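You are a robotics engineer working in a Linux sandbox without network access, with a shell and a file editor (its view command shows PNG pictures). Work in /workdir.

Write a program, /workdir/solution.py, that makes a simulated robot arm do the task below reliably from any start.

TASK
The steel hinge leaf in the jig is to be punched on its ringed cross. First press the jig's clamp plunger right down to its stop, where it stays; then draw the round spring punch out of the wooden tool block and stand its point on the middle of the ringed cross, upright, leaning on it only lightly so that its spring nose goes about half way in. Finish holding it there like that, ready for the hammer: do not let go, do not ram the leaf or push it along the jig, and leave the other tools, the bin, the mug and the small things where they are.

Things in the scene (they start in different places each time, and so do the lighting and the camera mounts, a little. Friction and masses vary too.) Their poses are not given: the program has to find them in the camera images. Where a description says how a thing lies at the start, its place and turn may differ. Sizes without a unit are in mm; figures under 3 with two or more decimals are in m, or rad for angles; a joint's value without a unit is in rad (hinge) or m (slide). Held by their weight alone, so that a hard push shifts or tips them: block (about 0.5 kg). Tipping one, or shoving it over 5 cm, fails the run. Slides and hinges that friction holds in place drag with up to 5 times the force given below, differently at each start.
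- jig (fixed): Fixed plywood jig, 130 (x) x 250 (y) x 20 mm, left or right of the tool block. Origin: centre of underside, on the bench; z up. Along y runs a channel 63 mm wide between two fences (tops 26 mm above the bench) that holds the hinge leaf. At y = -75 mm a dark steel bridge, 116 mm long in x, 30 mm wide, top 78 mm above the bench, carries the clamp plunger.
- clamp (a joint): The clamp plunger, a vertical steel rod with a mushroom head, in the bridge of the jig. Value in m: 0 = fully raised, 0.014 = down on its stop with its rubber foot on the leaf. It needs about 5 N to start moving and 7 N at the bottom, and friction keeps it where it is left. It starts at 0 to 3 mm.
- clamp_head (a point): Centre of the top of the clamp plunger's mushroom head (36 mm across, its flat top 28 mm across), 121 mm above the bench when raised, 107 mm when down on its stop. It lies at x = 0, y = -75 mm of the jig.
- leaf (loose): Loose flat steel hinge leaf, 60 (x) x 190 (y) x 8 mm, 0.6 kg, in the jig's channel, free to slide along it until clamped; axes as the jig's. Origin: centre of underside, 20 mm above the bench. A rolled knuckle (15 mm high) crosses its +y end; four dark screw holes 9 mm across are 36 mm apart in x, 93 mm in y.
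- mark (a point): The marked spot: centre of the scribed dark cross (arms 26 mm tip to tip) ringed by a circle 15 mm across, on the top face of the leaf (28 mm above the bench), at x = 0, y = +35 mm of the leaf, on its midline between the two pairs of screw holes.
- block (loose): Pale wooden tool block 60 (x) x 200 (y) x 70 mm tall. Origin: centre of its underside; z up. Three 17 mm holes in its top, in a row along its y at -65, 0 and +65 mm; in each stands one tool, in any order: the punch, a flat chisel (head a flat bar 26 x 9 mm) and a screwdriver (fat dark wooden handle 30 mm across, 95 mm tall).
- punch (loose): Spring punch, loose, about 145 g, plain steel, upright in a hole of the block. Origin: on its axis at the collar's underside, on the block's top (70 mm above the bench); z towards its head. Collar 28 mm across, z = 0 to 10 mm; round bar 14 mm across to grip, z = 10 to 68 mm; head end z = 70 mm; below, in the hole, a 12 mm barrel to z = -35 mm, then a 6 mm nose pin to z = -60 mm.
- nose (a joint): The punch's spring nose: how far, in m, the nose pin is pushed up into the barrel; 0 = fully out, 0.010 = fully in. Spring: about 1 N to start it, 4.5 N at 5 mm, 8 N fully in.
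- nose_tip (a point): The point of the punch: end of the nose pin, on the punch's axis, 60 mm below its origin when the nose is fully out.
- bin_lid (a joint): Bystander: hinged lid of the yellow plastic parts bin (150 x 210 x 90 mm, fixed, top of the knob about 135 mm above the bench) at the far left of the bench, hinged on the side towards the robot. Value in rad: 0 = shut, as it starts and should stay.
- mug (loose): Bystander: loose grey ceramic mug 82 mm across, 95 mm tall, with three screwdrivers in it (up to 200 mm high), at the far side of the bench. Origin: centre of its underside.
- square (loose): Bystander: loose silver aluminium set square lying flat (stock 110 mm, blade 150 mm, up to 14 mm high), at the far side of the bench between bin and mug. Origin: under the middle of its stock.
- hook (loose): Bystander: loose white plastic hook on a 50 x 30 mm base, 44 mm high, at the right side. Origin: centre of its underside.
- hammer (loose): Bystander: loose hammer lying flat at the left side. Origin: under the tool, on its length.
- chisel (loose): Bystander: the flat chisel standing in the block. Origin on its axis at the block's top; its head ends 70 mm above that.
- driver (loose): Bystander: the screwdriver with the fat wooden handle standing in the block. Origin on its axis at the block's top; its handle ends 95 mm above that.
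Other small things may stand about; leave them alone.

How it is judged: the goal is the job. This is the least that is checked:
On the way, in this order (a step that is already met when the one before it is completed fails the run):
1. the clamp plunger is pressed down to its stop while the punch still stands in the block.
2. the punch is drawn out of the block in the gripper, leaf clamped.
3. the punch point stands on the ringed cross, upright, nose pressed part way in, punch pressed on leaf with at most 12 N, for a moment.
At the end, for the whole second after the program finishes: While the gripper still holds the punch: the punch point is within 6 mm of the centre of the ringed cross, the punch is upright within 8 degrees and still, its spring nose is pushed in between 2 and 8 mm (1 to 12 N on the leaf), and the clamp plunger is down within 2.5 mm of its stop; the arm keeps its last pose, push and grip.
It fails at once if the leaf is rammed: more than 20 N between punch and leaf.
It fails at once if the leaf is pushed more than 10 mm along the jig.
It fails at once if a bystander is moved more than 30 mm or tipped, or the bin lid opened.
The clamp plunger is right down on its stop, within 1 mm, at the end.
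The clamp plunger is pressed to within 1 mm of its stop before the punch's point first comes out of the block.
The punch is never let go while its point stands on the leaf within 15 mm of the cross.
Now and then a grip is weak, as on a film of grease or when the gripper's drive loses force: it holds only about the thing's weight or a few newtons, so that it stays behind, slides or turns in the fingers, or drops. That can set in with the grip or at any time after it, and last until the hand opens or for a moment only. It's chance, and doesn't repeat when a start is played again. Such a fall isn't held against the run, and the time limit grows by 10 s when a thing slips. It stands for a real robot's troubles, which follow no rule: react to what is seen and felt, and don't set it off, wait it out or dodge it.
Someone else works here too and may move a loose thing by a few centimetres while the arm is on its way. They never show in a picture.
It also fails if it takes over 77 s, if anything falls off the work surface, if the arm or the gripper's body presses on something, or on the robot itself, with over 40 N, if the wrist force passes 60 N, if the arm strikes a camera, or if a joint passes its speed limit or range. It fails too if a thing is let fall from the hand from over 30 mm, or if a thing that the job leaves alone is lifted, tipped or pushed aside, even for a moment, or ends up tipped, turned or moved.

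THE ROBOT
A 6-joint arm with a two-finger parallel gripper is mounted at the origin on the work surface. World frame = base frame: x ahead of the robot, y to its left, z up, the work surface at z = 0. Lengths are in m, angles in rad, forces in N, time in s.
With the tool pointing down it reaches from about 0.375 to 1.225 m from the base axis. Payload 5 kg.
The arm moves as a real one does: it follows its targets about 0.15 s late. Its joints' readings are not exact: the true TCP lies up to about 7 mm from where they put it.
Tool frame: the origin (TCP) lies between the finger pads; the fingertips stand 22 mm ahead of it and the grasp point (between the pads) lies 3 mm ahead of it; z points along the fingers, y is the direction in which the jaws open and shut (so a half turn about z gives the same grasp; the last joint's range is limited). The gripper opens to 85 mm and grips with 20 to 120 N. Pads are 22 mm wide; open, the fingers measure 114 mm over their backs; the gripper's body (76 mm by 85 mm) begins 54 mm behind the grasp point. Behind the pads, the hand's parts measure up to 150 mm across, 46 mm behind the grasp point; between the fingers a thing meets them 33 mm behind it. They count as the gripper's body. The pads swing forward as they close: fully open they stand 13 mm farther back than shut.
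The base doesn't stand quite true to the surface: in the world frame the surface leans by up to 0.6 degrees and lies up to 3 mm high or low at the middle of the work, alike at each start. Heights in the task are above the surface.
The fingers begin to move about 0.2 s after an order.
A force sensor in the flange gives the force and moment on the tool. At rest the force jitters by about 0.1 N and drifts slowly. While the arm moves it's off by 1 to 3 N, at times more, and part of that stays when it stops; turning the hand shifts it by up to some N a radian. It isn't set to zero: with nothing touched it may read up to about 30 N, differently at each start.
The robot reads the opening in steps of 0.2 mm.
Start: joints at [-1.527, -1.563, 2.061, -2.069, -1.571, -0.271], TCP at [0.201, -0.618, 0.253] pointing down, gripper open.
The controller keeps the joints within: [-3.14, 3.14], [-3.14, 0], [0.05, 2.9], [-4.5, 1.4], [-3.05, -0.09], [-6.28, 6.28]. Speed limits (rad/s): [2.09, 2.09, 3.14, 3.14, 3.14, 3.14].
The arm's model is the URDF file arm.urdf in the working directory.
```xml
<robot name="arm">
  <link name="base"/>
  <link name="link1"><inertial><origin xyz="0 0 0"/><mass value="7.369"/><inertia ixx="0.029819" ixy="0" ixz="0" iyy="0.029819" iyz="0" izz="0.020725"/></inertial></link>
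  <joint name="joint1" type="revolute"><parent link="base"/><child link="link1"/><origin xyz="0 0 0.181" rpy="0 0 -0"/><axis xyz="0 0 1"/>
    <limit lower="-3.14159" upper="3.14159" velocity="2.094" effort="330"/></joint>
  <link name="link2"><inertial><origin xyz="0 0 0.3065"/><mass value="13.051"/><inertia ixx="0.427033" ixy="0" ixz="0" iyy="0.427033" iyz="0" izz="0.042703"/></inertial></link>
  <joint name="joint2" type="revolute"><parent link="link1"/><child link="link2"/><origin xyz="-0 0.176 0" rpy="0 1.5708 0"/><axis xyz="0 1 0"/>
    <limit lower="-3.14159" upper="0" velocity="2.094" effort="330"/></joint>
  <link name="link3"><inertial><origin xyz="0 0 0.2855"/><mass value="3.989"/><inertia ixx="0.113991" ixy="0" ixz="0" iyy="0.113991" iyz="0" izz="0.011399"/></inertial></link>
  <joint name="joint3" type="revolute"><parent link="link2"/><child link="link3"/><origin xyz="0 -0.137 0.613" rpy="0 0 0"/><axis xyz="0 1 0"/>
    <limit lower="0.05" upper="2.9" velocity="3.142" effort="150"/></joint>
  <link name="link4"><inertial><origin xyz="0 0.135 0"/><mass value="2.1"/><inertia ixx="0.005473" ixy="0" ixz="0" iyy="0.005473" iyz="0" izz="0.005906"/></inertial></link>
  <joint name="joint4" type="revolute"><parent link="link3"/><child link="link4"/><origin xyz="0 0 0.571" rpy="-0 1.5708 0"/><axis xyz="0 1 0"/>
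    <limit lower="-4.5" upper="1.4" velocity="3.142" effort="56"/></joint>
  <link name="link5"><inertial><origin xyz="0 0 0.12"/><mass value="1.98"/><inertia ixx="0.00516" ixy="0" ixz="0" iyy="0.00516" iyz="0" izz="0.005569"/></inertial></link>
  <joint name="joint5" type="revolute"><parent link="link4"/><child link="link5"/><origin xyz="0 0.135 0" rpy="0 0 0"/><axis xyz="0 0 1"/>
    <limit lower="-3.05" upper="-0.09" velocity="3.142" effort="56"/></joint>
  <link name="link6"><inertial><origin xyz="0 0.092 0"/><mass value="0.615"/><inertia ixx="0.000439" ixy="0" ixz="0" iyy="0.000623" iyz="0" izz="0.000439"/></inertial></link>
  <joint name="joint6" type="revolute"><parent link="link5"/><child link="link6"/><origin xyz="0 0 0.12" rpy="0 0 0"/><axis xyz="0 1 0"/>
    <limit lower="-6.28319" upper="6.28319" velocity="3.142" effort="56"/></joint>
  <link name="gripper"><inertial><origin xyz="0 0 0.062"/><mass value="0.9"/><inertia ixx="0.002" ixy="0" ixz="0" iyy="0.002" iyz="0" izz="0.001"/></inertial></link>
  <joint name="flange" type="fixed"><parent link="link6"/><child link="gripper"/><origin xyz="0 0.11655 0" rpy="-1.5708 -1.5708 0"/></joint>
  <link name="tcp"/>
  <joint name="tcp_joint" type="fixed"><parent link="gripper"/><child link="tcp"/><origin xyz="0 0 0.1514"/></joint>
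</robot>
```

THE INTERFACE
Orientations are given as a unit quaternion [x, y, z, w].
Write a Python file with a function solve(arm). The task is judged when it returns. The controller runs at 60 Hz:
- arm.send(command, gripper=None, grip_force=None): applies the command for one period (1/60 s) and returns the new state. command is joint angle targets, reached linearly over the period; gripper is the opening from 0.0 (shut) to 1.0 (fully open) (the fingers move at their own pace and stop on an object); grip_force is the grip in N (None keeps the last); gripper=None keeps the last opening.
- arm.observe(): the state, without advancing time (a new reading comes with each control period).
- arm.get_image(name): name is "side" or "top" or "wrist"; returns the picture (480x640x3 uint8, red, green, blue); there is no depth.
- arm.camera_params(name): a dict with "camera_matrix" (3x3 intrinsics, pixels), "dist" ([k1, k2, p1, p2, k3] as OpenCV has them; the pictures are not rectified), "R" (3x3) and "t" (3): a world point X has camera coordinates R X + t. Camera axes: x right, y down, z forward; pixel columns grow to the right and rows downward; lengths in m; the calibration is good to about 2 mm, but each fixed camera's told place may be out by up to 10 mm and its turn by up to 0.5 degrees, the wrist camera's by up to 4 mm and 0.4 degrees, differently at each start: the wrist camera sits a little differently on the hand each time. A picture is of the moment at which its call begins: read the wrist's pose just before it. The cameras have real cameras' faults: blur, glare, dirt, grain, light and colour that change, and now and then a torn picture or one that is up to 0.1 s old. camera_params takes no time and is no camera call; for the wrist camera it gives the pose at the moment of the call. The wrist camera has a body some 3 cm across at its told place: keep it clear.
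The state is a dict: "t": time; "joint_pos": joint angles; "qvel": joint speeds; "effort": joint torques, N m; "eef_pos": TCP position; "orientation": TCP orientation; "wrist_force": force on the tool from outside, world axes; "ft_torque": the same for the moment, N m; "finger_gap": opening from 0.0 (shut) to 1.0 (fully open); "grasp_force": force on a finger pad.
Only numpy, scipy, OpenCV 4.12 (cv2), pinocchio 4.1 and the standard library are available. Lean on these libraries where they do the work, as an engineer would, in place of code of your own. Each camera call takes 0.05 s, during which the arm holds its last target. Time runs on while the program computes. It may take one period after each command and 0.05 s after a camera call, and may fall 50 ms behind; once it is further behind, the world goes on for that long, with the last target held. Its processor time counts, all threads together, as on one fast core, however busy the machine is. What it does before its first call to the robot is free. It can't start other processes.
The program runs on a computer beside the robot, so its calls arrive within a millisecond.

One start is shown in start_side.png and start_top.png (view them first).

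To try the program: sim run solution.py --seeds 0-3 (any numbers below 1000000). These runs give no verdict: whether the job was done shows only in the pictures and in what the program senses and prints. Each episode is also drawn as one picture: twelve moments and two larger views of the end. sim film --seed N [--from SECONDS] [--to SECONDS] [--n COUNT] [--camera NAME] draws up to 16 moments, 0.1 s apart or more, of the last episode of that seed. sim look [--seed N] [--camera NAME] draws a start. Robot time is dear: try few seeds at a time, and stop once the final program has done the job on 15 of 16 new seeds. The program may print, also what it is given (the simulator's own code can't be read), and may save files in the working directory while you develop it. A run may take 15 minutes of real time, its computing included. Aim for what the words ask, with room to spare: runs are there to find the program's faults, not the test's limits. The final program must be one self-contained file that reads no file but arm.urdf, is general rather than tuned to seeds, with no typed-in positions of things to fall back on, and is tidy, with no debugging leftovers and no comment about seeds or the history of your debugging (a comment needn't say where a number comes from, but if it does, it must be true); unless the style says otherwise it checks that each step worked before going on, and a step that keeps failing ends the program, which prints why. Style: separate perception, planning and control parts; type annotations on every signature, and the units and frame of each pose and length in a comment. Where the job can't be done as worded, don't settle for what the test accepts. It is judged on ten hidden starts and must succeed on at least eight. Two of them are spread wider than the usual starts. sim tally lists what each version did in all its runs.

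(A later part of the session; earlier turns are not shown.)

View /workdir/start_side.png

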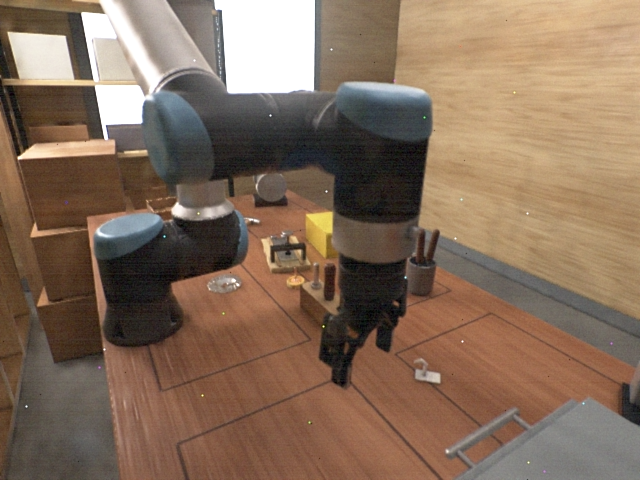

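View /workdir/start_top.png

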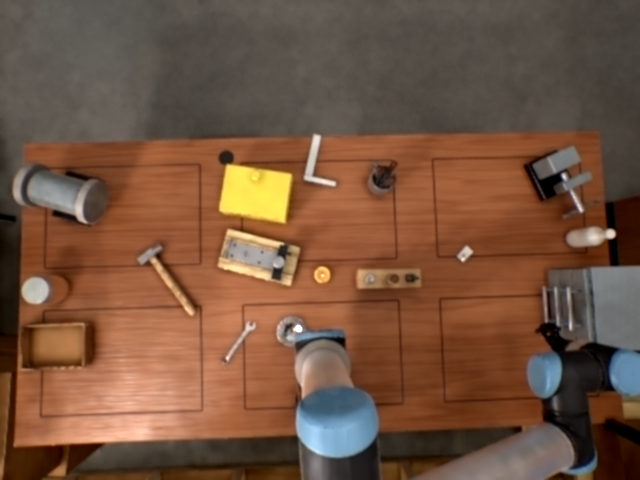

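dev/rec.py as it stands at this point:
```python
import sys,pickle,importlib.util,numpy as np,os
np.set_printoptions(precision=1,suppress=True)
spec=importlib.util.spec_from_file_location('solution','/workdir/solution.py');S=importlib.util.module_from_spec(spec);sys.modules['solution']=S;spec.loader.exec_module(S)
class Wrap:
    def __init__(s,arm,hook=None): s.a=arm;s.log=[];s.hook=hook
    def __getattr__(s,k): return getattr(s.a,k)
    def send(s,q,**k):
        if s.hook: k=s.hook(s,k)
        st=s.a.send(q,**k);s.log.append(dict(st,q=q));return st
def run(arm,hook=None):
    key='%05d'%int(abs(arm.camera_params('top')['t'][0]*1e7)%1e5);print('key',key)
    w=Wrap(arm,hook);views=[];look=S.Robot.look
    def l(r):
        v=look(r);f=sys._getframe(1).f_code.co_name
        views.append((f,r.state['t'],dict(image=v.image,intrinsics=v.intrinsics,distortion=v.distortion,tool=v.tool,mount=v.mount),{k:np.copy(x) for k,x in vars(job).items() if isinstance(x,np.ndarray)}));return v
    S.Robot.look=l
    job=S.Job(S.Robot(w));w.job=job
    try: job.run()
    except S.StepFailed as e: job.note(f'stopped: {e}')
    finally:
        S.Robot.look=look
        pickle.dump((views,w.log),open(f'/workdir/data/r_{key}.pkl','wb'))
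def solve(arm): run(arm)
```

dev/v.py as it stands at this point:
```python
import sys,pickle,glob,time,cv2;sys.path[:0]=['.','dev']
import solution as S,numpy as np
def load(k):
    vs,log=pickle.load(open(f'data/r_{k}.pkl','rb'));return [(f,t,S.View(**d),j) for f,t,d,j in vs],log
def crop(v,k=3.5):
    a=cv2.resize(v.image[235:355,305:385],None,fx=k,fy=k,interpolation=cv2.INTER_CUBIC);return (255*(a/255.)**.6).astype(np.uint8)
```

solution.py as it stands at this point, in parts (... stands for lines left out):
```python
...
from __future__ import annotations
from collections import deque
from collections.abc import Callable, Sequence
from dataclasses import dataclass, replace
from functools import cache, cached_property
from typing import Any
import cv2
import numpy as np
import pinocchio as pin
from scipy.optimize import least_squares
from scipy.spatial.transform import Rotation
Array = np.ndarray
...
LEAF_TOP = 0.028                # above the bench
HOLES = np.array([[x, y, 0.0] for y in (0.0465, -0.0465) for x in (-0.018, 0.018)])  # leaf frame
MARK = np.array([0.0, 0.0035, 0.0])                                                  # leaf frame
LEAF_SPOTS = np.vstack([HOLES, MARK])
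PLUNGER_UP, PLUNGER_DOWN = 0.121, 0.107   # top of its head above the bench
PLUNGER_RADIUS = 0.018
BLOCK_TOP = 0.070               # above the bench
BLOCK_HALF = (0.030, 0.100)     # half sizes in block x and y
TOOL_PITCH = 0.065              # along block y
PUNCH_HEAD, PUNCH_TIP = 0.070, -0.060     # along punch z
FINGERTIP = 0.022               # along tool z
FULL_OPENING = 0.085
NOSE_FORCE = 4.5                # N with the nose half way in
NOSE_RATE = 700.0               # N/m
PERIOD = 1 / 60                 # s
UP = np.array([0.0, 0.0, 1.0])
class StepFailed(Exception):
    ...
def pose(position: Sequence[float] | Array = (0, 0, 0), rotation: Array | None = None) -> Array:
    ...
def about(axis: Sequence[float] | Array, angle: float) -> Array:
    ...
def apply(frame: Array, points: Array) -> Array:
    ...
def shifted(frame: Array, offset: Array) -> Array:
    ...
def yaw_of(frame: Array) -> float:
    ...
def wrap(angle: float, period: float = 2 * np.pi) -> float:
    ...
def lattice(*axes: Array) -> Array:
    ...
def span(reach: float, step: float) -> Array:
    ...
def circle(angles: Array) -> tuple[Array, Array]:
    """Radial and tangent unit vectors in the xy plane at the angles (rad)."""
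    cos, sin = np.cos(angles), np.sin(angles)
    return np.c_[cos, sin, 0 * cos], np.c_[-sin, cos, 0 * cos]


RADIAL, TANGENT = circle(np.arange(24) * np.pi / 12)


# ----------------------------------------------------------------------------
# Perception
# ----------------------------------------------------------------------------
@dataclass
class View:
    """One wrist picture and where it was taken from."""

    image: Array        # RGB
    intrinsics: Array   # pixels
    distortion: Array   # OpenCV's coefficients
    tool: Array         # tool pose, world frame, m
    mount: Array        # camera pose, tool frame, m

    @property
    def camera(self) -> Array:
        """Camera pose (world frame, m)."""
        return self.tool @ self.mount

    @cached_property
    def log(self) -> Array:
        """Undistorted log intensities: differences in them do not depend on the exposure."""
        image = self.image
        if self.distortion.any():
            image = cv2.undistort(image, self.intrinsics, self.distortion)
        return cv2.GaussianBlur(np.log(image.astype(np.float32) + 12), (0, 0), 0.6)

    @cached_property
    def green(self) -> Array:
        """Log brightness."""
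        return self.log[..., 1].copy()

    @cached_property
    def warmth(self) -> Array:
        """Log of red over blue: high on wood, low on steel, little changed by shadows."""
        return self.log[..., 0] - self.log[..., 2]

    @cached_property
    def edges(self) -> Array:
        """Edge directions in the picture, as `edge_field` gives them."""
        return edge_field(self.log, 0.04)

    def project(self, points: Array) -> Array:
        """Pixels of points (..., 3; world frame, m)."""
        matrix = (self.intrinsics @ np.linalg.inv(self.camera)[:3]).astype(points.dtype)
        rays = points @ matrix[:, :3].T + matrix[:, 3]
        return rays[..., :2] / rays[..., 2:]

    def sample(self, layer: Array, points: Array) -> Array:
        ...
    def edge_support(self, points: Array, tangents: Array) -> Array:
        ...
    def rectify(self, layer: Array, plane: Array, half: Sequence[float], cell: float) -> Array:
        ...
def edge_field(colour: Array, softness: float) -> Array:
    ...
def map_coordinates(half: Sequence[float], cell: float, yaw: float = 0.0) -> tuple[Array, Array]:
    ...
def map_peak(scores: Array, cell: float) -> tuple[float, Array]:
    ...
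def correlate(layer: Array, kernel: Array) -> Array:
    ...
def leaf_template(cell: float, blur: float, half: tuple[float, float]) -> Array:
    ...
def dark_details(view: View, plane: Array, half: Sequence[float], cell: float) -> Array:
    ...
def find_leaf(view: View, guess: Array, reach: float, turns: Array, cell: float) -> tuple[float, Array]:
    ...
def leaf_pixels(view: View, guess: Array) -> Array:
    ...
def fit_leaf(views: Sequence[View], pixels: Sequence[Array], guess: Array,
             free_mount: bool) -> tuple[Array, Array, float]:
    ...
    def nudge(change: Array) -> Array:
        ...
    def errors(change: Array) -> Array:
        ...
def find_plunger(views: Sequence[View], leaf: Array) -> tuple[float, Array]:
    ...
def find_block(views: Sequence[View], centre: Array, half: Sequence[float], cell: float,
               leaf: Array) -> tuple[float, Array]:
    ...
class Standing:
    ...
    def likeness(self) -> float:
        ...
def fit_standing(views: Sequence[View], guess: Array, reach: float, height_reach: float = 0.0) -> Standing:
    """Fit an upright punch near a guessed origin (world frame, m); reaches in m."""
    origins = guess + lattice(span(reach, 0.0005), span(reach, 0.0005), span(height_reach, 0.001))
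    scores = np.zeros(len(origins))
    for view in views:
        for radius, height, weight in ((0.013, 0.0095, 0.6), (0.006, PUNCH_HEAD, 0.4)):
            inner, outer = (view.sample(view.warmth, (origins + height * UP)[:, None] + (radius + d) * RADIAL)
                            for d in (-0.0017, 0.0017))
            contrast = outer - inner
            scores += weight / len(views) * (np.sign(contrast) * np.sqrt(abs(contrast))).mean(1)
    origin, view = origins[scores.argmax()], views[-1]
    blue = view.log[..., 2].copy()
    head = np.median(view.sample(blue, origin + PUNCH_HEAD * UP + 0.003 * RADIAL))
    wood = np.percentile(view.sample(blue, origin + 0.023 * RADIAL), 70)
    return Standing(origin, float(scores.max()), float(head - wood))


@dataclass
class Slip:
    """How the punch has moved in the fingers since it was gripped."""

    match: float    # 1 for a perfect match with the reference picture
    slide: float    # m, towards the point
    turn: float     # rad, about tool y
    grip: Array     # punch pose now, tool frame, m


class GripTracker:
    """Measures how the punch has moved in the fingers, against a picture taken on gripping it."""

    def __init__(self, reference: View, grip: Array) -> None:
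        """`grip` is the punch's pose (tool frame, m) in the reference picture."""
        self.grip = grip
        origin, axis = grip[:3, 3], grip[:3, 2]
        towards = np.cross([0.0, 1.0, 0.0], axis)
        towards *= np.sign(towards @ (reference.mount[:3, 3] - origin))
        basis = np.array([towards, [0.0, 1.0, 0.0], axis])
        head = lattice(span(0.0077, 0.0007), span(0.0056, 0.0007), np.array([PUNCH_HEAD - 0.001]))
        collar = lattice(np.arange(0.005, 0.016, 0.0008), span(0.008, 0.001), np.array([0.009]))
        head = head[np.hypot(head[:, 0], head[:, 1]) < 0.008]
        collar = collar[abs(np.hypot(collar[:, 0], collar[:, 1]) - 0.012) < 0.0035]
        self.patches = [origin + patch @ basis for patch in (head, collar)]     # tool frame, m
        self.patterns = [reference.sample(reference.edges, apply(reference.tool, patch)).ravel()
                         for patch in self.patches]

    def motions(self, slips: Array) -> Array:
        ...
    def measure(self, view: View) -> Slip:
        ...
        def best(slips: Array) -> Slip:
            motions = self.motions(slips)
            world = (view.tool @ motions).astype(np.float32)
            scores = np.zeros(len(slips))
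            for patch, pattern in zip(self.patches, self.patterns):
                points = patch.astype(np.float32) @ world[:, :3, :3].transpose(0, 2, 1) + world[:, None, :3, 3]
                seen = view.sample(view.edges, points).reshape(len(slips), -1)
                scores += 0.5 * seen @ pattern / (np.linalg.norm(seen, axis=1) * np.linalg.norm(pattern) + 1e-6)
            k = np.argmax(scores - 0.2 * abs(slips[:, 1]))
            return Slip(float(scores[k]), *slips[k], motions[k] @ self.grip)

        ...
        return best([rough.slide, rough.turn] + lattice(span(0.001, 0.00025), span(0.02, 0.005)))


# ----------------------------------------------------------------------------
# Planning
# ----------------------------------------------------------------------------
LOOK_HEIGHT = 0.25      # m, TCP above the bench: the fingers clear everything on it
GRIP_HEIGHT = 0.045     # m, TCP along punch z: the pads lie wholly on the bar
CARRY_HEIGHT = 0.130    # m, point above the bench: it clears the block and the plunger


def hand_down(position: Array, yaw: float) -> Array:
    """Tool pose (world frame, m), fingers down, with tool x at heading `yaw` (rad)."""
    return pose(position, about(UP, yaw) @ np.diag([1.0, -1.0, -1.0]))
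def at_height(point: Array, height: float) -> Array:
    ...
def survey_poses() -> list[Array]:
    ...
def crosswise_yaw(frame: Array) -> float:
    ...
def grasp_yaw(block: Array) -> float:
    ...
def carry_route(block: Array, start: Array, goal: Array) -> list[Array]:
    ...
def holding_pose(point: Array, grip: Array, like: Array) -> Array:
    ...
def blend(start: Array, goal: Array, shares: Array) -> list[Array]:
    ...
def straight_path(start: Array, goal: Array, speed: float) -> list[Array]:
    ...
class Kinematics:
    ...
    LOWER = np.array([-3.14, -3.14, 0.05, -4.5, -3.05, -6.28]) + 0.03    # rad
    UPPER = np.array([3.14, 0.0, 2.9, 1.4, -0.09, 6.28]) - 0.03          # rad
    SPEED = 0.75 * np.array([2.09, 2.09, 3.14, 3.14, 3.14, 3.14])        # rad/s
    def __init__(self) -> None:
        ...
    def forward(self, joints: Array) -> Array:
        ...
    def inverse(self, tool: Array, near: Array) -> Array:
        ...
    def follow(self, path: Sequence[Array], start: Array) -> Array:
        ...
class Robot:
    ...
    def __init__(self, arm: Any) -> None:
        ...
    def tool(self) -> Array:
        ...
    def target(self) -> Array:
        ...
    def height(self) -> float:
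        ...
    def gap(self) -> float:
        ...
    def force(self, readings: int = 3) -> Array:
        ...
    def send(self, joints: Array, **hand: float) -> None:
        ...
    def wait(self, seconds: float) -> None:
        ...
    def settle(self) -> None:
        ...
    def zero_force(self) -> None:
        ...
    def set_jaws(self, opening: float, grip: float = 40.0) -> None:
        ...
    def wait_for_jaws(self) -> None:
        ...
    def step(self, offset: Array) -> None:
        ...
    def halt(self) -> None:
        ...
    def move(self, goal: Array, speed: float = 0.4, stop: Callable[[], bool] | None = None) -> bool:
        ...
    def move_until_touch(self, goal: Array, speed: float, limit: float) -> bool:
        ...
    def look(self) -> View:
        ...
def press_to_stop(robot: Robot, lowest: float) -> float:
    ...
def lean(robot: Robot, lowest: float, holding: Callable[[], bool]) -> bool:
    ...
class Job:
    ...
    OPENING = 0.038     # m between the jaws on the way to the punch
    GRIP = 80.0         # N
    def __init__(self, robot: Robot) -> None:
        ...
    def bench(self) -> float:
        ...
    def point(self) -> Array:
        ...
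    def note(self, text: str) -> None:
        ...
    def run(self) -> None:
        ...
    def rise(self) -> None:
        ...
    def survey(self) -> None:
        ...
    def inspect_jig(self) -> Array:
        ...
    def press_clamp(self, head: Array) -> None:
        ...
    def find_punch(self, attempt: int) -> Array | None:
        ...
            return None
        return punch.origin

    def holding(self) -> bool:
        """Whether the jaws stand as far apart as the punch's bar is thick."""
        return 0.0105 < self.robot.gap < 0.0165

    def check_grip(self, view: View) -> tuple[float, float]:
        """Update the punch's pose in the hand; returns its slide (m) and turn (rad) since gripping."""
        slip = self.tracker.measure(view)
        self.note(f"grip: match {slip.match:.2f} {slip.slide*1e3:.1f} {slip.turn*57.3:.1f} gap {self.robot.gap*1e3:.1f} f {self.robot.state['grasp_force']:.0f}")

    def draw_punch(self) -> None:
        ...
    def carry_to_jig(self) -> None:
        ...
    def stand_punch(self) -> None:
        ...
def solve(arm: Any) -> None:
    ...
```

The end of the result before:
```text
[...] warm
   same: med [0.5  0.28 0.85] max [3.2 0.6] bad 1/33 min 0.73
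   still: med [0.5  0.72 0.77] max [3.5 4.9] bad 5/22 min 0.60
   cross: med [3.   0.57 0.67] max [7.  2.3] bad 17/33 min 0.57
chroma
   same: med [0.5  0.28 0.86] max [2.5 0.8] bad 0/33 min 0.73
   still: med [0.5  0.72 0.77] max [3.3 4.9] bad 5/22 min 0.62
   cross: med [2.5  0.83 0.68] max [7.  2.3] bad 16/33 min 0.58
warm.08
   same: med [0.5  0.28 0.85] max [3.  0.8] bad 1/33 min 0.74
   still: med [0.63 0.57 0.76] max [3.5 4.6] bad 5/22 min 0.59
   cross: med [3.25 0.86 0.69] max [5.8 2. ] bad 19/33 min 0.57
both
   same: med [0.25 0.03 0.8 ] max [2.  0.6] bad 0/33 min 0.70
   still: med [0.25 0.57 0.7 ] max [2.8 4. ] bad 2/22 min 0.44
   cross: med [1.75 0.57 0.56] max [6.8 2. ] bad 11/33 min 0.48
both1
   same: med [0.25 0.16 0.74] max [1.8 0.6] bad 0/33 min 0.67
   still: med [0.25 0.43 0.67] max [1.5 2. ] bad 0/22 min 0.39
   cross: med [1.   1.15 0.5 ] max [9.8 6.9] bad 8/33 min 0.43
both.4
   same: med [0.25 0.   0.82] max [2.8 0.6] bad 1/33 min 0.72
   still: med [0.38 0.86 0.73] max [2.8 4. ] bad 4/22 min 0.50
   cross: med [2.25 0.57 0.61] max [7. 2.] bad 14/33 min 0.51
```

```bash
cd /workdir; python - <<'E'
s=open('solution.py').read()
s=s.replace('''    def project(self, points''','''    @cached_property
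    def texture(self) -> Array:
        """Edge directions and warmth slopes: a look that changes little with the lighting."""
        slope = np.dstack([cv2.Sobel(self.warmth, cv2.CV_32F, dx, 1 - dx, scale=1 / 8) for dx in (1, 0)])
        return np.dstack([0.8 * self.edges, slope / np.sqrt((slope ** 2).sum(2, keepdims=True) + 0.04 ** 2)])

    def project(self, points''',1)
s=s.replace('reference.sample(reference.edges','reference.sample(reference.texture').replace('seen = view.sample(view.edges','seen = view.sample(view.texture')
s=s.replace("GRIP_HEIGHT = 0.045 ","GRIP_HEIGHT = 0.046 ")
s=s.replace('''    grip: Array     # punch pose now, tool frame, m
''','''    grip: Array     # punch pose now, tool frame, m

    @property
    def noticeable(self) -> bool:
        """Whether it is more than the scatter of the measurement."""
        return abs(self.slide) > 0.004 or abs(self.turn) > np.radians(3)
''')
i=s.index('    def check_grip');j=s.index('def solve')
s=s[:i]+'''    def slipped(self, view: View) -> bool:
        """Update the punch's pose in the hand from a picture; True if it is not as gripped."""
        slip = self.tracker.measure(view)
        self.note(f"grip: match {slip.match:.2f} {slip.slide*1e3:.1f} {slip.turn*57.3:.1f} gap {self.robot.gap*1e3:.1f} f {self.robot.state['grasp_force']:.0f}")
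        self.grip = slip.grip if slip.noticeable else self.tracker.grip
        return slip.noticeable

    def close_on(self, punch: Array) -> bool:
        """Shut the jaws on the punch at the given pose (world frame, m); True if it is held."""
        robot = self.robot
        robot.settle()
        robot.set_jaws(0.0, self.GRIP)
        robot.wait_for_jaws()
        self.grip = self.nominal_grip = np.linalg.inv(robot.target) @ punch
        self.tracker = GripTracker(robot.look(), self.grip)
        return self.holding()

    def let_go(self) -> None:
        """Open the jaws."""
        self.robot.set_jaws(self.OPENING)
        self.robot.wait_for_jaws()

    def draw_punch(self) -> None:
        """Grip the punch and draw it out of the block, gripping anew if it slips."""
        robot = self.robot
        for attempt in range(5):
            self.rise()
            origin = self.find_punch(attempt)
            if origin is None:
                continue
            grasp = hand_down(origin + GRIP_HEIGHT * UP, grasp_yaw(self.block))
            robot.move(shifted(grasp, 0.055 * UP), 0.1)
            robot.zero_force()
            if robot.move_until_touch(grasp, 0.05, 6.0):
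                self.note("the hand touched something on its way down")
                continue
            if self.close_on(pose(origin)) and all(
                    robot.move(shifted(grasp, lift * UP), 0.12, lambda: not self.holding())
                    and not self.slipped(robot.look()) for lift in (0.02, 0.05, CARRY_HEIGHT - BLOCK_TOP - PUNCH_TIP)):
                return
            self.note("the punch slipped")
            if self.holding():
                robot.zero_force()
                robot.move_until_touch(holding_pose(origin + PUNCH_TIP * UP, self.grip, grasp), 0.03, 6.0)
            self.let_go()
        raise StepFailed("the punch could not be drawn out of the block")

    def carry_to_jig(self) -> None:
        """Carry the punch from above the block to above the cross."""
        robot = self.robot
        goal = apply(self.leaf, MARK) - 0.035 * robot.target[:3, 0]
        for corner in carry_route(self.block, self.point, goal):
            if not robot.move(holding_pose(corner, self.grip, robot.target), 0.3, lambda: not self.holding()):
                robot.wait(1);robot.look()
                raise StepFailed("dropped")

    def stand_punch(self) -> None:
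        """Stand the point on the cross and lean on it until the nose is half way in."""
        robot = self.robot
        view = robot.look()
        self.slipped(view)
        pixels = leaf_pixels(view, self.leaf)
        leaf, _, error = fit_leaf([view], [pixels], self.leaf, free_mount=False)
        self.note(f"cross: {np.isfinite(pixels[:,0]).sum()} {error:.2f} {1e3*(leaf-self.leaf)[:3,3]}")
        self.leaf = leaf
        mark = apply(self.leaf, MARK)
        robot.move(holding_pose(mark + 0.045 * UP, self.grip, robot.target), 0.12)
        robot.zero_force()
        robot.move_until_touch(holding_pose(mark + 0.007 * UP, self.grip, robot.target), 0.03, 3.0)
        robot.zero_force()
        touch = holding_pose(mark, self.grip, robot.target)[2, 3]
        ok = lean(robot, touch - 0.02, self.holding)
        self.note(f"lean {ok} depth {1e3*(touch-robot.height):.1f} F {robot.force(20)}")
        self.slipped(robot.look())


'''+s[j:]
open('solution.py','w').write(s)
E
sim run dev/rec.py --seeds 12-23 | grep -v drawn | cut -c1-150
```

```text
seed 12: ran (37.9 s, 1.33 s of it while the program computed)
  peaks (forces smoothed over 0.04 s; joint_speed as a share of its limit): {'wrist_N': 18.34, 'joint_speed': 0.57}
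  printed:
    key 35591
      3.8 s  survey: leaf match 0.90, block match 0.93
      8.2 s  jig: fit error 0.04 px, plunger match 0.92
     14.8 s  clamp: travelled 11.4 mm, stopped by 16 N, -0.4 mm from the expected height
     17.2 s  block match 1.06, tools' likeness to the punch 0.53, -0.01, -0.19
     19.9 s  punch: likeness 0.56 0.46 0.43 [-1. -1. -1.]
     24.1 s  grip: match 0.95 0.0 0.0 gap 12.9 f 42
     25.1 s  grip: match 0.90 -0.2 -0.6 gap 12.9 f 42
     26.4 s  grip: match 0.88 -0.2 -0.6 gap 12.9 f 42
     29.7 s  grip: match 0.66 -0.8 -0.9 gap 12.9 f 42
     29.7 s  cross: 5 0.04 [ 0.1  0.4 -0. ]
     36.2 s  lean True depth 8.4 F [-0.9 -0.4  4.3]
     36.5 s  grip: match 0.45 -1.0 -1.4 gap 12.9 f 42
     36.5 s  done: the punch stands on the cross
seed 13: ran (38.38 s, 1.18 s of it while the program computed)
  peaks (forces smoothed over 0.04 s; joint_speed as a share of its limit): {'wrist_N': 19.78, 'joint_speed': 0.57}
  printed:
    key 84948
      3.8 s  survey: leaf match 0.90, block match 0.97
      8.0 s  jig: fit error 0.04 px, plunger match 0.87
     15.2 s  clamp: travelled 13.9 mm, stopped by 15 N, -0.1 mm from the expected height
     17.8 s  block match 1.11, tools' likeness to the punch 0.52, 0.05, -0.06
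     20.5 s  punch: likeness 0.56 0.46 0.44 [-0.5 -1.   0. ]
     24.7 s  grip: match 0.94 0.0 -0.3 gap 12.1 f 78
     25.7 s  grip: match 0.92 -0.2 -0.6 gap 12.1 f 78
     27.0 s  grip: match 0.90 -0.2 -0.6 gap 12.1 f 78
     30.5 s  grip: match 0.80 -0.2 -0.9 gap 12.1 f 78
     30.5 s  cross: 5 0.04 [ 0.3 -0.1  0.1]
     36.6 s  lean True depth 6.3 F [-0.3  0.3  4.4]
     37.0 s  grip: match 0.56 -1.0 -2.0 gap 12.1 f 78
     37.0 s  done: the punch stands on the cross
seed 14: ran (38.41 s, 1.32 s of it while the program computed)
  peaks (forces smoothed over 0.04 s; joint_speed as a share of its limit): {'wrist_N': 20.42, 'joint_speed': 0.57}
  printed:
    key 09853
      3.7 s  survey: leaf match 0.90, block match 0.74
      8.3 s  jig: fit error 0.06 px, plunger match 0.83
     14.9 s  clamp: travelled 11.5 mm, stopped by 15 N, +1.0 mm from the expected height
     17.5 s  block match 0.98, tools' likeness to the punch 0.51, 0.13, -0.05
     20.1 s  punch: likeness 0.55 0.45 0.44 [-0.5 -0.5  2. ]
     24.4 s  grip: match 0.90 0.0 -0.3 gap 12.1 f 78
     25.3 s  grip: match 0.90 -0.2 -0.3 gap 12.1 f 78
     26.7 s  grip: match 0.87 -0.2 -0.3 gap 12.1 f 78
     30.4 s  grip: match 0.68 -0.2 -0.3 gap 12.1 f 78
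     30.4 s  cross: 5 0.04 [ 0.3  0.5 -0. ]
     36.6 s  lean True depth 6.0 F [-0.8 -0.1  4.4]
     37.0 s  grip: match 0.49 -0.8 -0.9 gap 12.1 f 78
     37.0 s  done: the punch stands on the cross
seed 15: ran (37.32 s, 1.2 s of it while the program computed)
  peaks (forces smoothed over 0.04 s; joint_speed as a share of its limit): {'wrist_N': 20.02, 'joint_speed': 0.57}
  printed:
    key 65730
      3.7 s  survey: leaf match 0.92, block match 1.00
      8.0 s  jig: fit error 0.04 px, plunger match 0.87
     15.1 s  clamp: travelled 13.0 mm, stopped by 15 N, -0.2 mm from the expected height
     17.8 s  block match 1.08, tools' likeness to the punch 0.48, 0.18, -0.39
     20.5 s  punch: likeness 0.52 0.42 0.39 [-1.   0.5 -1. ]
     24.8 s  grip: match 0.94 0.0 0.0 gap 12.1 f 78
     25.8 s  grip: match 0.94 0.0 0.0 gap 12.1 f 78
     27.2 s  grip: match 0.87 0.0 0.0 gap 12.1 f 78
     29.6 s  grip: match 0.83 0.0 0.0 gap 12.1 f 78
     29.6 s  cross: 5 0.04 [-0.3 -0.1  0.1]
     35.5 s  lean True depth 4.3 F [-1.   0.2  4.4]
     35.9 s  grip: match 0.66 0.0 0.0 gap 12.1 f 78
     35.9 s  done: the punch stands on the cross
seed 16: ran (36.58 s, 1.29 s of it while the program computed)
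  peaks (forces smoothed over 0.04 s; joint_speed as a share of its limit): {'wrist_N': 19.82, 'joint_speed': 0.58}
  printed:
    key 55940
      3.7 s  survey: leaf match 0.90, block match 0.65
      7.9 s  jig: fit error 0.07 px, plunger match 0.88
     14.6 s  clamp: travelled 11.8 mm, stopped by 15 N, -0.3 mm from the expected height
     17.2 s  block match 0.92, tools' likeness to the punch 0.49, 0.02, -0.01
     19.9 s  punch: likeness 0.59 0.49 0.45 [ 1. -2.  6.]
     24.1 s  grip: match 0.96 0.0 0.0 gap 12.1 f 78
     25.1 s  grip: match 0.93 -0.2 -0.3 gap 12.1 f 78
     26.5 s  grip: match 0.91 -0.2 -0.3 gap 12.1 f 78
     29.3 s  grip: match 0.85 -0.5 -0.6 gap 12.1 f 78
     29.3 s  cross: 5 0.04 [ 0.2  0.4 -0. ]
     34.8 s  lean True depth -0.1 F [-1.1 -0.2  4.4]
     35.2 s  grip: match 0.66 -0.8 -0.9 gap 12.1 f 78
     35.2 s  done: the punch stands on the cross
seed 17: ran (38.59 s, 1.27 s of it while the program computed)
  peaks (forces smoothed over 0.04 s; joint_speed as a share of its limit): {'wrist_N': 17.61, 'joint_speed': 0.66}
  printed:
    key 23678
      3.8 s  survey: leaf match 0.91, block match 1.00
      8.4 s  jig: fit error 0.08 px, plunger match 0.77
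     15.2 s  clamp: travelled 12.9 mm, stopped by 14 N, +0.8 mm from the expected height
     18.2 s  block match 1.15, tools' likeness to the punch 0.55, -0.05, -0.11
     20.9 s  punch: likeness 0.40 0.45 0.44 [-1.5 -2.5 -6. ]
     25.2 s  grip: match 0.89 0.0 0.0 gap 12.1 f 78
     26.2 s  grip: match 0.87 0.0 0.0 gap 12.1 f 78
     27.7 s  grip: match 0.82 0.0 0.0 gap 12.1 f 78
     30.4 s  grip: match 0.78 0.2 0.0 gap 12.1 f 78
     30.4 s  cross: 5 0.05 [-0.2  0.1  0.1]
     36.8 s  lean True depth 8.1 F [-1.5  0.7  4.4]
     37.2 s  grip: match 0.73 0.2 0.3 gap 12.1 f 78
     37.2 s  done: the punch stands on the cross
seed 18: ran (37.96 s, 1.31 s of it while the program computed)
  peaks (forces smoothed over 0.04 s; joint_speed as a share of its limit): {'wrist_N': 18.52, 'joint_speed': 0.57}
  printed:
    key 21504
      3.8 s  survey: leaf match 0.89, block match 0.78
      8.0 s  jig: fit error 0.05 px, plunger match 0.73
     15.0 s  clamp: travelled 12.9 mm, stopped by 14 N, -0.5 mm from the expected height
     17.6 s  block match 0.90, tools' likeness to the punch 0.50, 0.16, 0.07
     20.3 s  punch: likeness 0.41 0.33 0.37 [ 0.5 -0.5  3. ]
     24.6 s  grip: match 0.95 0.0 0.0 gap 12.1 f 78
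     25.6 s  grip: match 0.94 0.0 0.0 gap 12.1 f 78
     26.9 s  grip: match 0.88 -0.2 0.0 gap 12.1 f 78
     30.1 s  grip: match 0.84 -0.5 -0.6 gap 12.1 f 78
     30.1 s  cross: 5 0.04 [0.1 0.1 0.1]
     36.2 s  lean True depth 2.9 F [-0.7 -0.6  4.6]
     36.6 s  grip: match 0.70 -0.5 -0.9 gap 12.1 f 78
     36.6 s  done: the punch stands on the cross
seed 19: ran (37.67 s, 1.32 s of it while the program computed)
  peaks (forces smoothed over 0.04 s; joint_speed as a share of its limit): {'wrist_N': 18.8, 'joint_speed': 0.57}
  printed:
    key 76253
      3.7 s  survey: leaf match 0.92, block match 1.00
      7.9 s  jig: fit error 0.05 px, plunger match 0.73
     14.6 s  clamp: travelled 12.7 mm, stopped by 15 N, +1.6 mm from the expected height
     17.3 s  block match 1.00, tools' likeness to the punch 0.52, 0.15, -0.12
     20.0 s  punch: likeness 0.51 0.41 0.42 [ 0.5 -0.5  3. ]
     24.2 s  grip: match 0.92 0.0 0.0 gap 12.1 f 78
     25.2 s  grip: match 0.88 0.0 -0.3 gap 12.1 f 78
     26.6 s  grip: match 0.87 0.2 0.3 gap 12.1 f 78
     29.9 s  grip: match 0.72 -0.5 -0.9 gap 12.1 f 78
     29.9 s  cross: 5 0.06 [ 0.2 -0.1  0.3]
     35.9 s  lean True depth 3.5 F [-0.9 -0.5  4.5]
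     36.3 s  grip: match 0.46 -0.2 -0.9 gap 12.1 f 78
     36.3 s  done: the punch stands on the cross
seed 20: ran (37.92 s, 1.47 s of it while the program computed)
  peaks (forces smoothed over 0.04 s; joint_speed as a share of its limit): {'wrist_N': 19.53, 'joint_speed': 0.57}
  printed:
    key 36146
      3.8 s  survey: leaf match 0.87, block match 0.78
      8.2 s  jig: fit error 0.03 px, plunger match 0.84
     15.1 s  clamp: travelled 12.7 mm, stopped by 15 N, +0.4 mm from the expected height
     17.7 s  block match 1.08, tools' likeness to the punch 0.53, -0.02, -0.03
     20.3 s  punch: likeness 0.58 0.48 0.45 [ 0.5 -1.   2. ]
     24.6 s  grip: match 0.94 0.0 0.0 gap 12.9 f 37
     25.6 s  grip: match 0.88 0.0 0.0 gap 12.9 f 37
     27.0 s  grip: match 0.87 -0.2 -0.3 gap 12.9 f 37
     30.1 s  grip: match 0.77 -0.2 -0.6 gap 12.9 f 37
     30.1 s  cross: 5 0.05 [0.5 0.3 0. ]
     36.2 s  lean True depth 4.4 F [-0.7 -1.   4.4]
     36.5 s  grip: match 0.58 0.0 -0.3 gap 12.9 f 38
     36.5 s  done: the punch stands on the cross
seed 21: ran (38.29 s, 1.12 s of it while the program computed)
  peaks (forces smoothed over 0.04 s; joint_speed as a share of its limit): {'wrist_N': 17.42, 'joint_speed': 0.59}
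  printed:
    key 62325
      3.8 s  survey: leaf match 0.86, block match 0.95
      8.4 s  jig: fit error 0.05 px, plunger match 0.76
     15.0 s  clamp: travelled 12.3 mm, stopped by 14 N, +1.5 mm from the expected height
     18.0 s  block match 1.05, tools' likeness to the punch 0.58, 0.20, -0.03
     20.6 s  punch: likeness 0.63 0.53 0.50 [-2.  -1.5 -5. ]
     24.9 s  grip: match 0.91 0.2 0.3 gap 12.1 f 78
     25.9 s  grip: match 0.86 0.0 0.0 gap 12.1 f 78
     27.2 s  grip: match 0.85 0.0 0.0 gap 12.1 f 78
     30.0 s  grip: match 0.73 0.0 -0.3 gap 12.1 f 78
     30.0 s  cross: 5 0.04 [-0.3 -0.1  0. ]
     36.5 s  lean True depth 7.9 F [-1.1  0.3  4.6]
     36.9 s  grip: match 0.63 0.0 0.0 gap 12.1 f 78
     36.9 s  done: the punch stands on the cross
seed 22: ran (39.61 s, 1.27 s of it while the program computed)
  peaks (forces smoothed over 0.04 s; joint_speed as a share of its limit): {'wrist_N': 18.73, 'joint_speed': 0.57}
  printed:
    key 62360
      3.9 s  survey: leaf match 0.94, block match 0.93
      8.5 s  jig: fit error 0.05 px, plunger match 0.83
     14.8 s  clamp: travelled 11.6 mm, stopped by 15 N, +2.4 mm from the expected height
     17.6 s  block match 1.07, tools' likeness to the punch 0.51, 0.12, -0.13
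     20.2 s  punch: likeness 0.56 0.46 0.44 [1.  0.5 4. ]
     24.4 s  grip: match 0.94 0.0 0.0 gap 13.4 f 14
     25.4 s  grip: match 0.88 0.0 -0.3 gap 13.4 f 14
     26.7 s  grip: match 0.84 -0.2 -0.6 gap 13.4 f 14
     30.2 s  grip: match 0.76 -0.5 -0.9 gap 13.4 f 14
     30.2 s  cross: 5 0.05 [ 0.4  0.5 -0. ]
     37.8 s  lean True depth 14.4 F [-0.7 -0.1  4.7]
     38.2 s  grip: match 0.44 -9.0 1.4 gap 12.1 f 78
     38.2 s  done: the punch stands on the cross
seed 23: ran (39.13 s, 1.27 s of it while the program computed)
  peaks (forces smoothed over 0.04 s; joint_speed as a share of its limit): {'wrist_N': 18.46, 'joint_speed': 0.71}
  printed:
    key 65821
      3.8 s  survey: leaf match 0.92, block match 0.96
      8.2 s  jig: fit error 0.08 px, plunger match 0.80
     14.9 s  clamp: travelled 11.6 mm, stopped by 15 N, -0.2 mm from the expected height
     17.9 s  block match 1.12, tools' likeness to the punch 0.45, 0.02, -0.16
     20.6 s  punch: likeness 0.47 0.44 0.39 [-1.  1. -6.]
     24.9 s  grip: match 0.94 0.0 0.0 gap 12.1 f 78
     25.9 s  grip: match 0.92 0.0 -0.3 gap 12.1 f 78
     27.3 s  grip: match 0.89 0.0 -0.3 gap 12.1 f 78
     30.7 s  grip: match 0.80 0.2 -0.3 gap 12.1 f 78
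     30.7 s  cross: 5 0.05 [-0.2 -0.1  0. ]
     37.3 s  lean True depth 8.7 F [-1.3  0.2  4.6]
     37.7 s  grip: match 0.66 0.2 0.0 gap 12.1 f 78
     37.7 s  done: the punch stands on the cross
12 run
```

```bash
cd /workdir; python -c "
import sys;sys.path.insert(0,'dev')
from v import *
for k in('35591','36146','62360','84948'):
    vs,log=load(k);p=None;print(k)
    for s in log:
        if s['t']>21.5 and (p is None or abs(s['grasp_force']-p)>6): p=s['grasp_force'];print('  t %.2f f %.1f gap %.1f z %.1f'%(s['t'],p,s['finger_gap']*85,s['eef_pos'][2]*1e3))
vs,log=load('62360');t=vs[-1][1];c=[s for s in log if t-5.2<s['t']<t];print(*['%.1f:%.1f'%(s['eef_pos'][2]*1e3,s['wrist_force'][2]-c[0]['wrist_force'][2]) for s in c[::8]])
import os
ks=sorted(glob.glob('data/r_*'),key=os.path.getmtime)[-12:]
r=[]
for f in ks:
    vs,log=load(f[7:12]);v=vs[-1][2];r.append(cv2.resize(v.image[215:295,295:375],None,fx=4,fy=4,interpolation=cv2.INTER_CUBIC));cv2.putText(r[-1],f[7:12],(5,20),0,.7,(255,0,0),2)
cv2.imwrite('m0.png',np.vstack([np.hstack(r[i:i+4]) for i in(0,4,8)])[...,::-1])
"
```

View /workdir/m0.png

```text
35591
  t 21.52 f 0.0 gap 38.0 z 153.0
  t 22.73 f 46.4 gap 12.7 z 121.0
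  t 22.75 f 77.9 gap 12.1 z 121.1
  t 23.02 f 54.2 gap 12.5 z 121.1
  t 23.05 f 45.6 gap 12.7 z 121.1
36146
  t 21.51 f 0.0 gap 38.0 z 175.8
  t 23.23 f 46.7 gap 12.7 z 123.0
  t 23.24 f 77.9 gap 12.1 z 123.0
  t 23.49 f 68.7 gap 12.3 z 123.1
  t 23.51 f 49.1 gap 12.7 z 123.1
  t 23.54 f 41.0 gap 12.9 z 123.0
62360
  t 21.51 f 0.0 gap 38.0 z 171.3
  t 23.06 f 46.7 gap 12.7 z 124.6
  t 23.07 f 77.9 gap 12.1 z 124.7
  t 23.31 f 41.8 gap 12.9 z 124.7
  t 23.32 f 26.1 gap 13.2 z 124.7
  t 23.34 f 19.7 gap 13.2 z 124.6
  t 36.42 f 77.8 gap 12.1 z 126.5
84948
  t 21.51 f 0.0 gap 38.0 z 175.5
  t 23.34 f 46.4 gap 12.7 z 120.6
  t 23.36 f 77.9 gap 12.1 z 120.7
150.0:0.0 146.7:-0.3 145.6:-0.2 145.5:0.1 145.5:-0.1 145.3:0.1 144.4:-0.0 143.4:-0.5 142.3:0.2 141.3:0.1 140.2:-0.3 139.2:0.5 138.2:1.8 137.1:2.3 136.2:2.7 135.4:2.0 134.6:2.4 133.8:2.9 133.0:2.9 132.3:3.0 131.5:2.2 130.7:2.2 129.9:2.3 129.1:2.3 128.2:2.2 127.4:2.4 126.5:2.5 125.7:3.2 125.0:3.6 124.5:4.4 124.2:4.4 124.2:4.5 124.1:4.7 124.2:4.3 124.2:4.7 124.1:4.6 124.1:4.7 124.1:4.7
```

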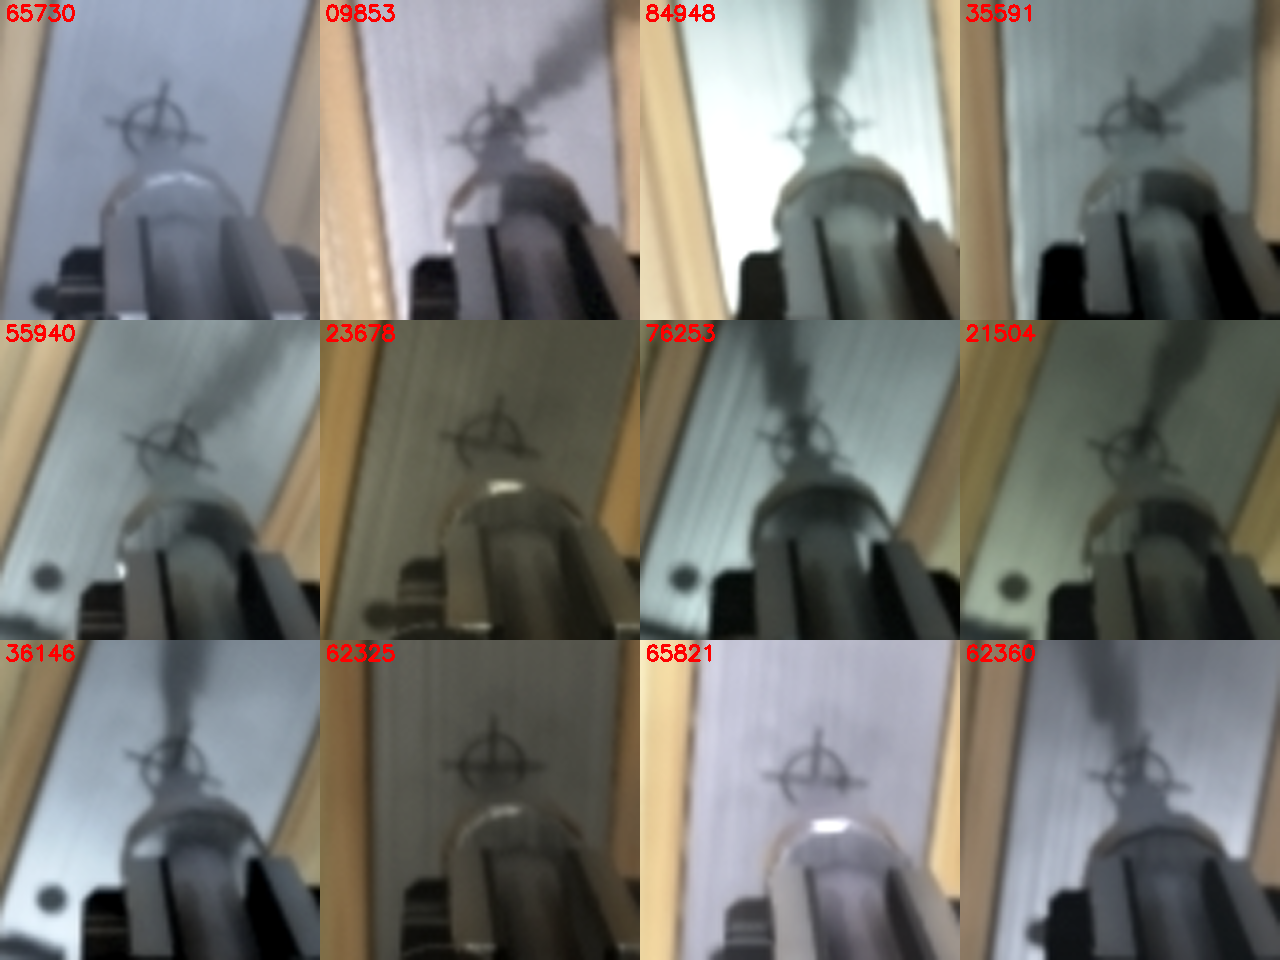

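```bash
cd /workdir; cat > dev/drop.py <<'E'
import sys;sys.path.insert(0,'/workdir/dev')
from rec import *
import rec
def solve(arm):
    rng=np.random.default_rng();st={'n':None,'at':int(rng.uniform(10,170))}
    C=S.Job.carry_to_jig
    def carry(self):
        st['n']=0
        try: C(self)
        except S.StepFailed:
            r=self.robot;print('dropped at',st['at'],self.point*1e3);r.set_jaws(0);self.rise()
            for T in S.survey_poses(): r.move(T);r.look()
            raise
    S.Job.carry_to_jig=carry
    def hook(w,k):
        if st['n'] is not None:
            st['n']+=1
            if st['n']==st['at']: return dict(gripper=.22)
            if st['n']==st['at']+20: return dict(gripper=0.)
        return k
    rec.run(arm,hook)
E
sim run dev/drop.py --seeds 24-29 | grep -E "seed|key|dropp|stopp.d:|done" | cut -c1-200
```

```text
seed 24: ran (34.77 s, 1.33 s of it while the program computed)
    key 30315
     33.4 s  done: the punch stands on the cross
seed 25: ran (35.68 s, 1.03 s of it while the program computed)
    key 05350
    dropped at 104 [408.2 -50.2 133. ]
     34.4 s  stopped: dropped
seed 26: ran (35.0 s, 1.13 s of it while the program computed)
    key 91402
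    dropped at 29 [571.3 296.6 133.5]
     33.7 s  stopped: dropped
seed 27: ran (36.66 s, 1.14 s of it while the program computed)
    key 74076
    dropped at 148 [491.9 295.7 137.5]
     35.3 s  stopped: dropped
seed 28: ran (35.71 s, 0.92 s of it while the program computed)
    key 98587
    dropped at 101 [609.1 -15.7 132.3]
     34.4 s  stopped: dropped
seed 29: ran (35.53 s, 1.48 s of it while the program computed)
    key 53781
    dropped at 85 [608.5 -38.2 138.6]
     34.2 s  stopped: dropped
seed 24 drawn, picture: /workdir/pics/film_38_24.png
seed 25 drawn, picture: /workdir/pics/film_38_25.png
seed 26 drawn, picture: /workdir/pics/film_38_26.png
seed 27 drawn, picture: /workdir/pics/film_38_27.png
seed 28 drawn, picture: /workdir/pics/film_38_28.png
seed 29 drawn, picture: /workdir/pics/film_38_29.png
```

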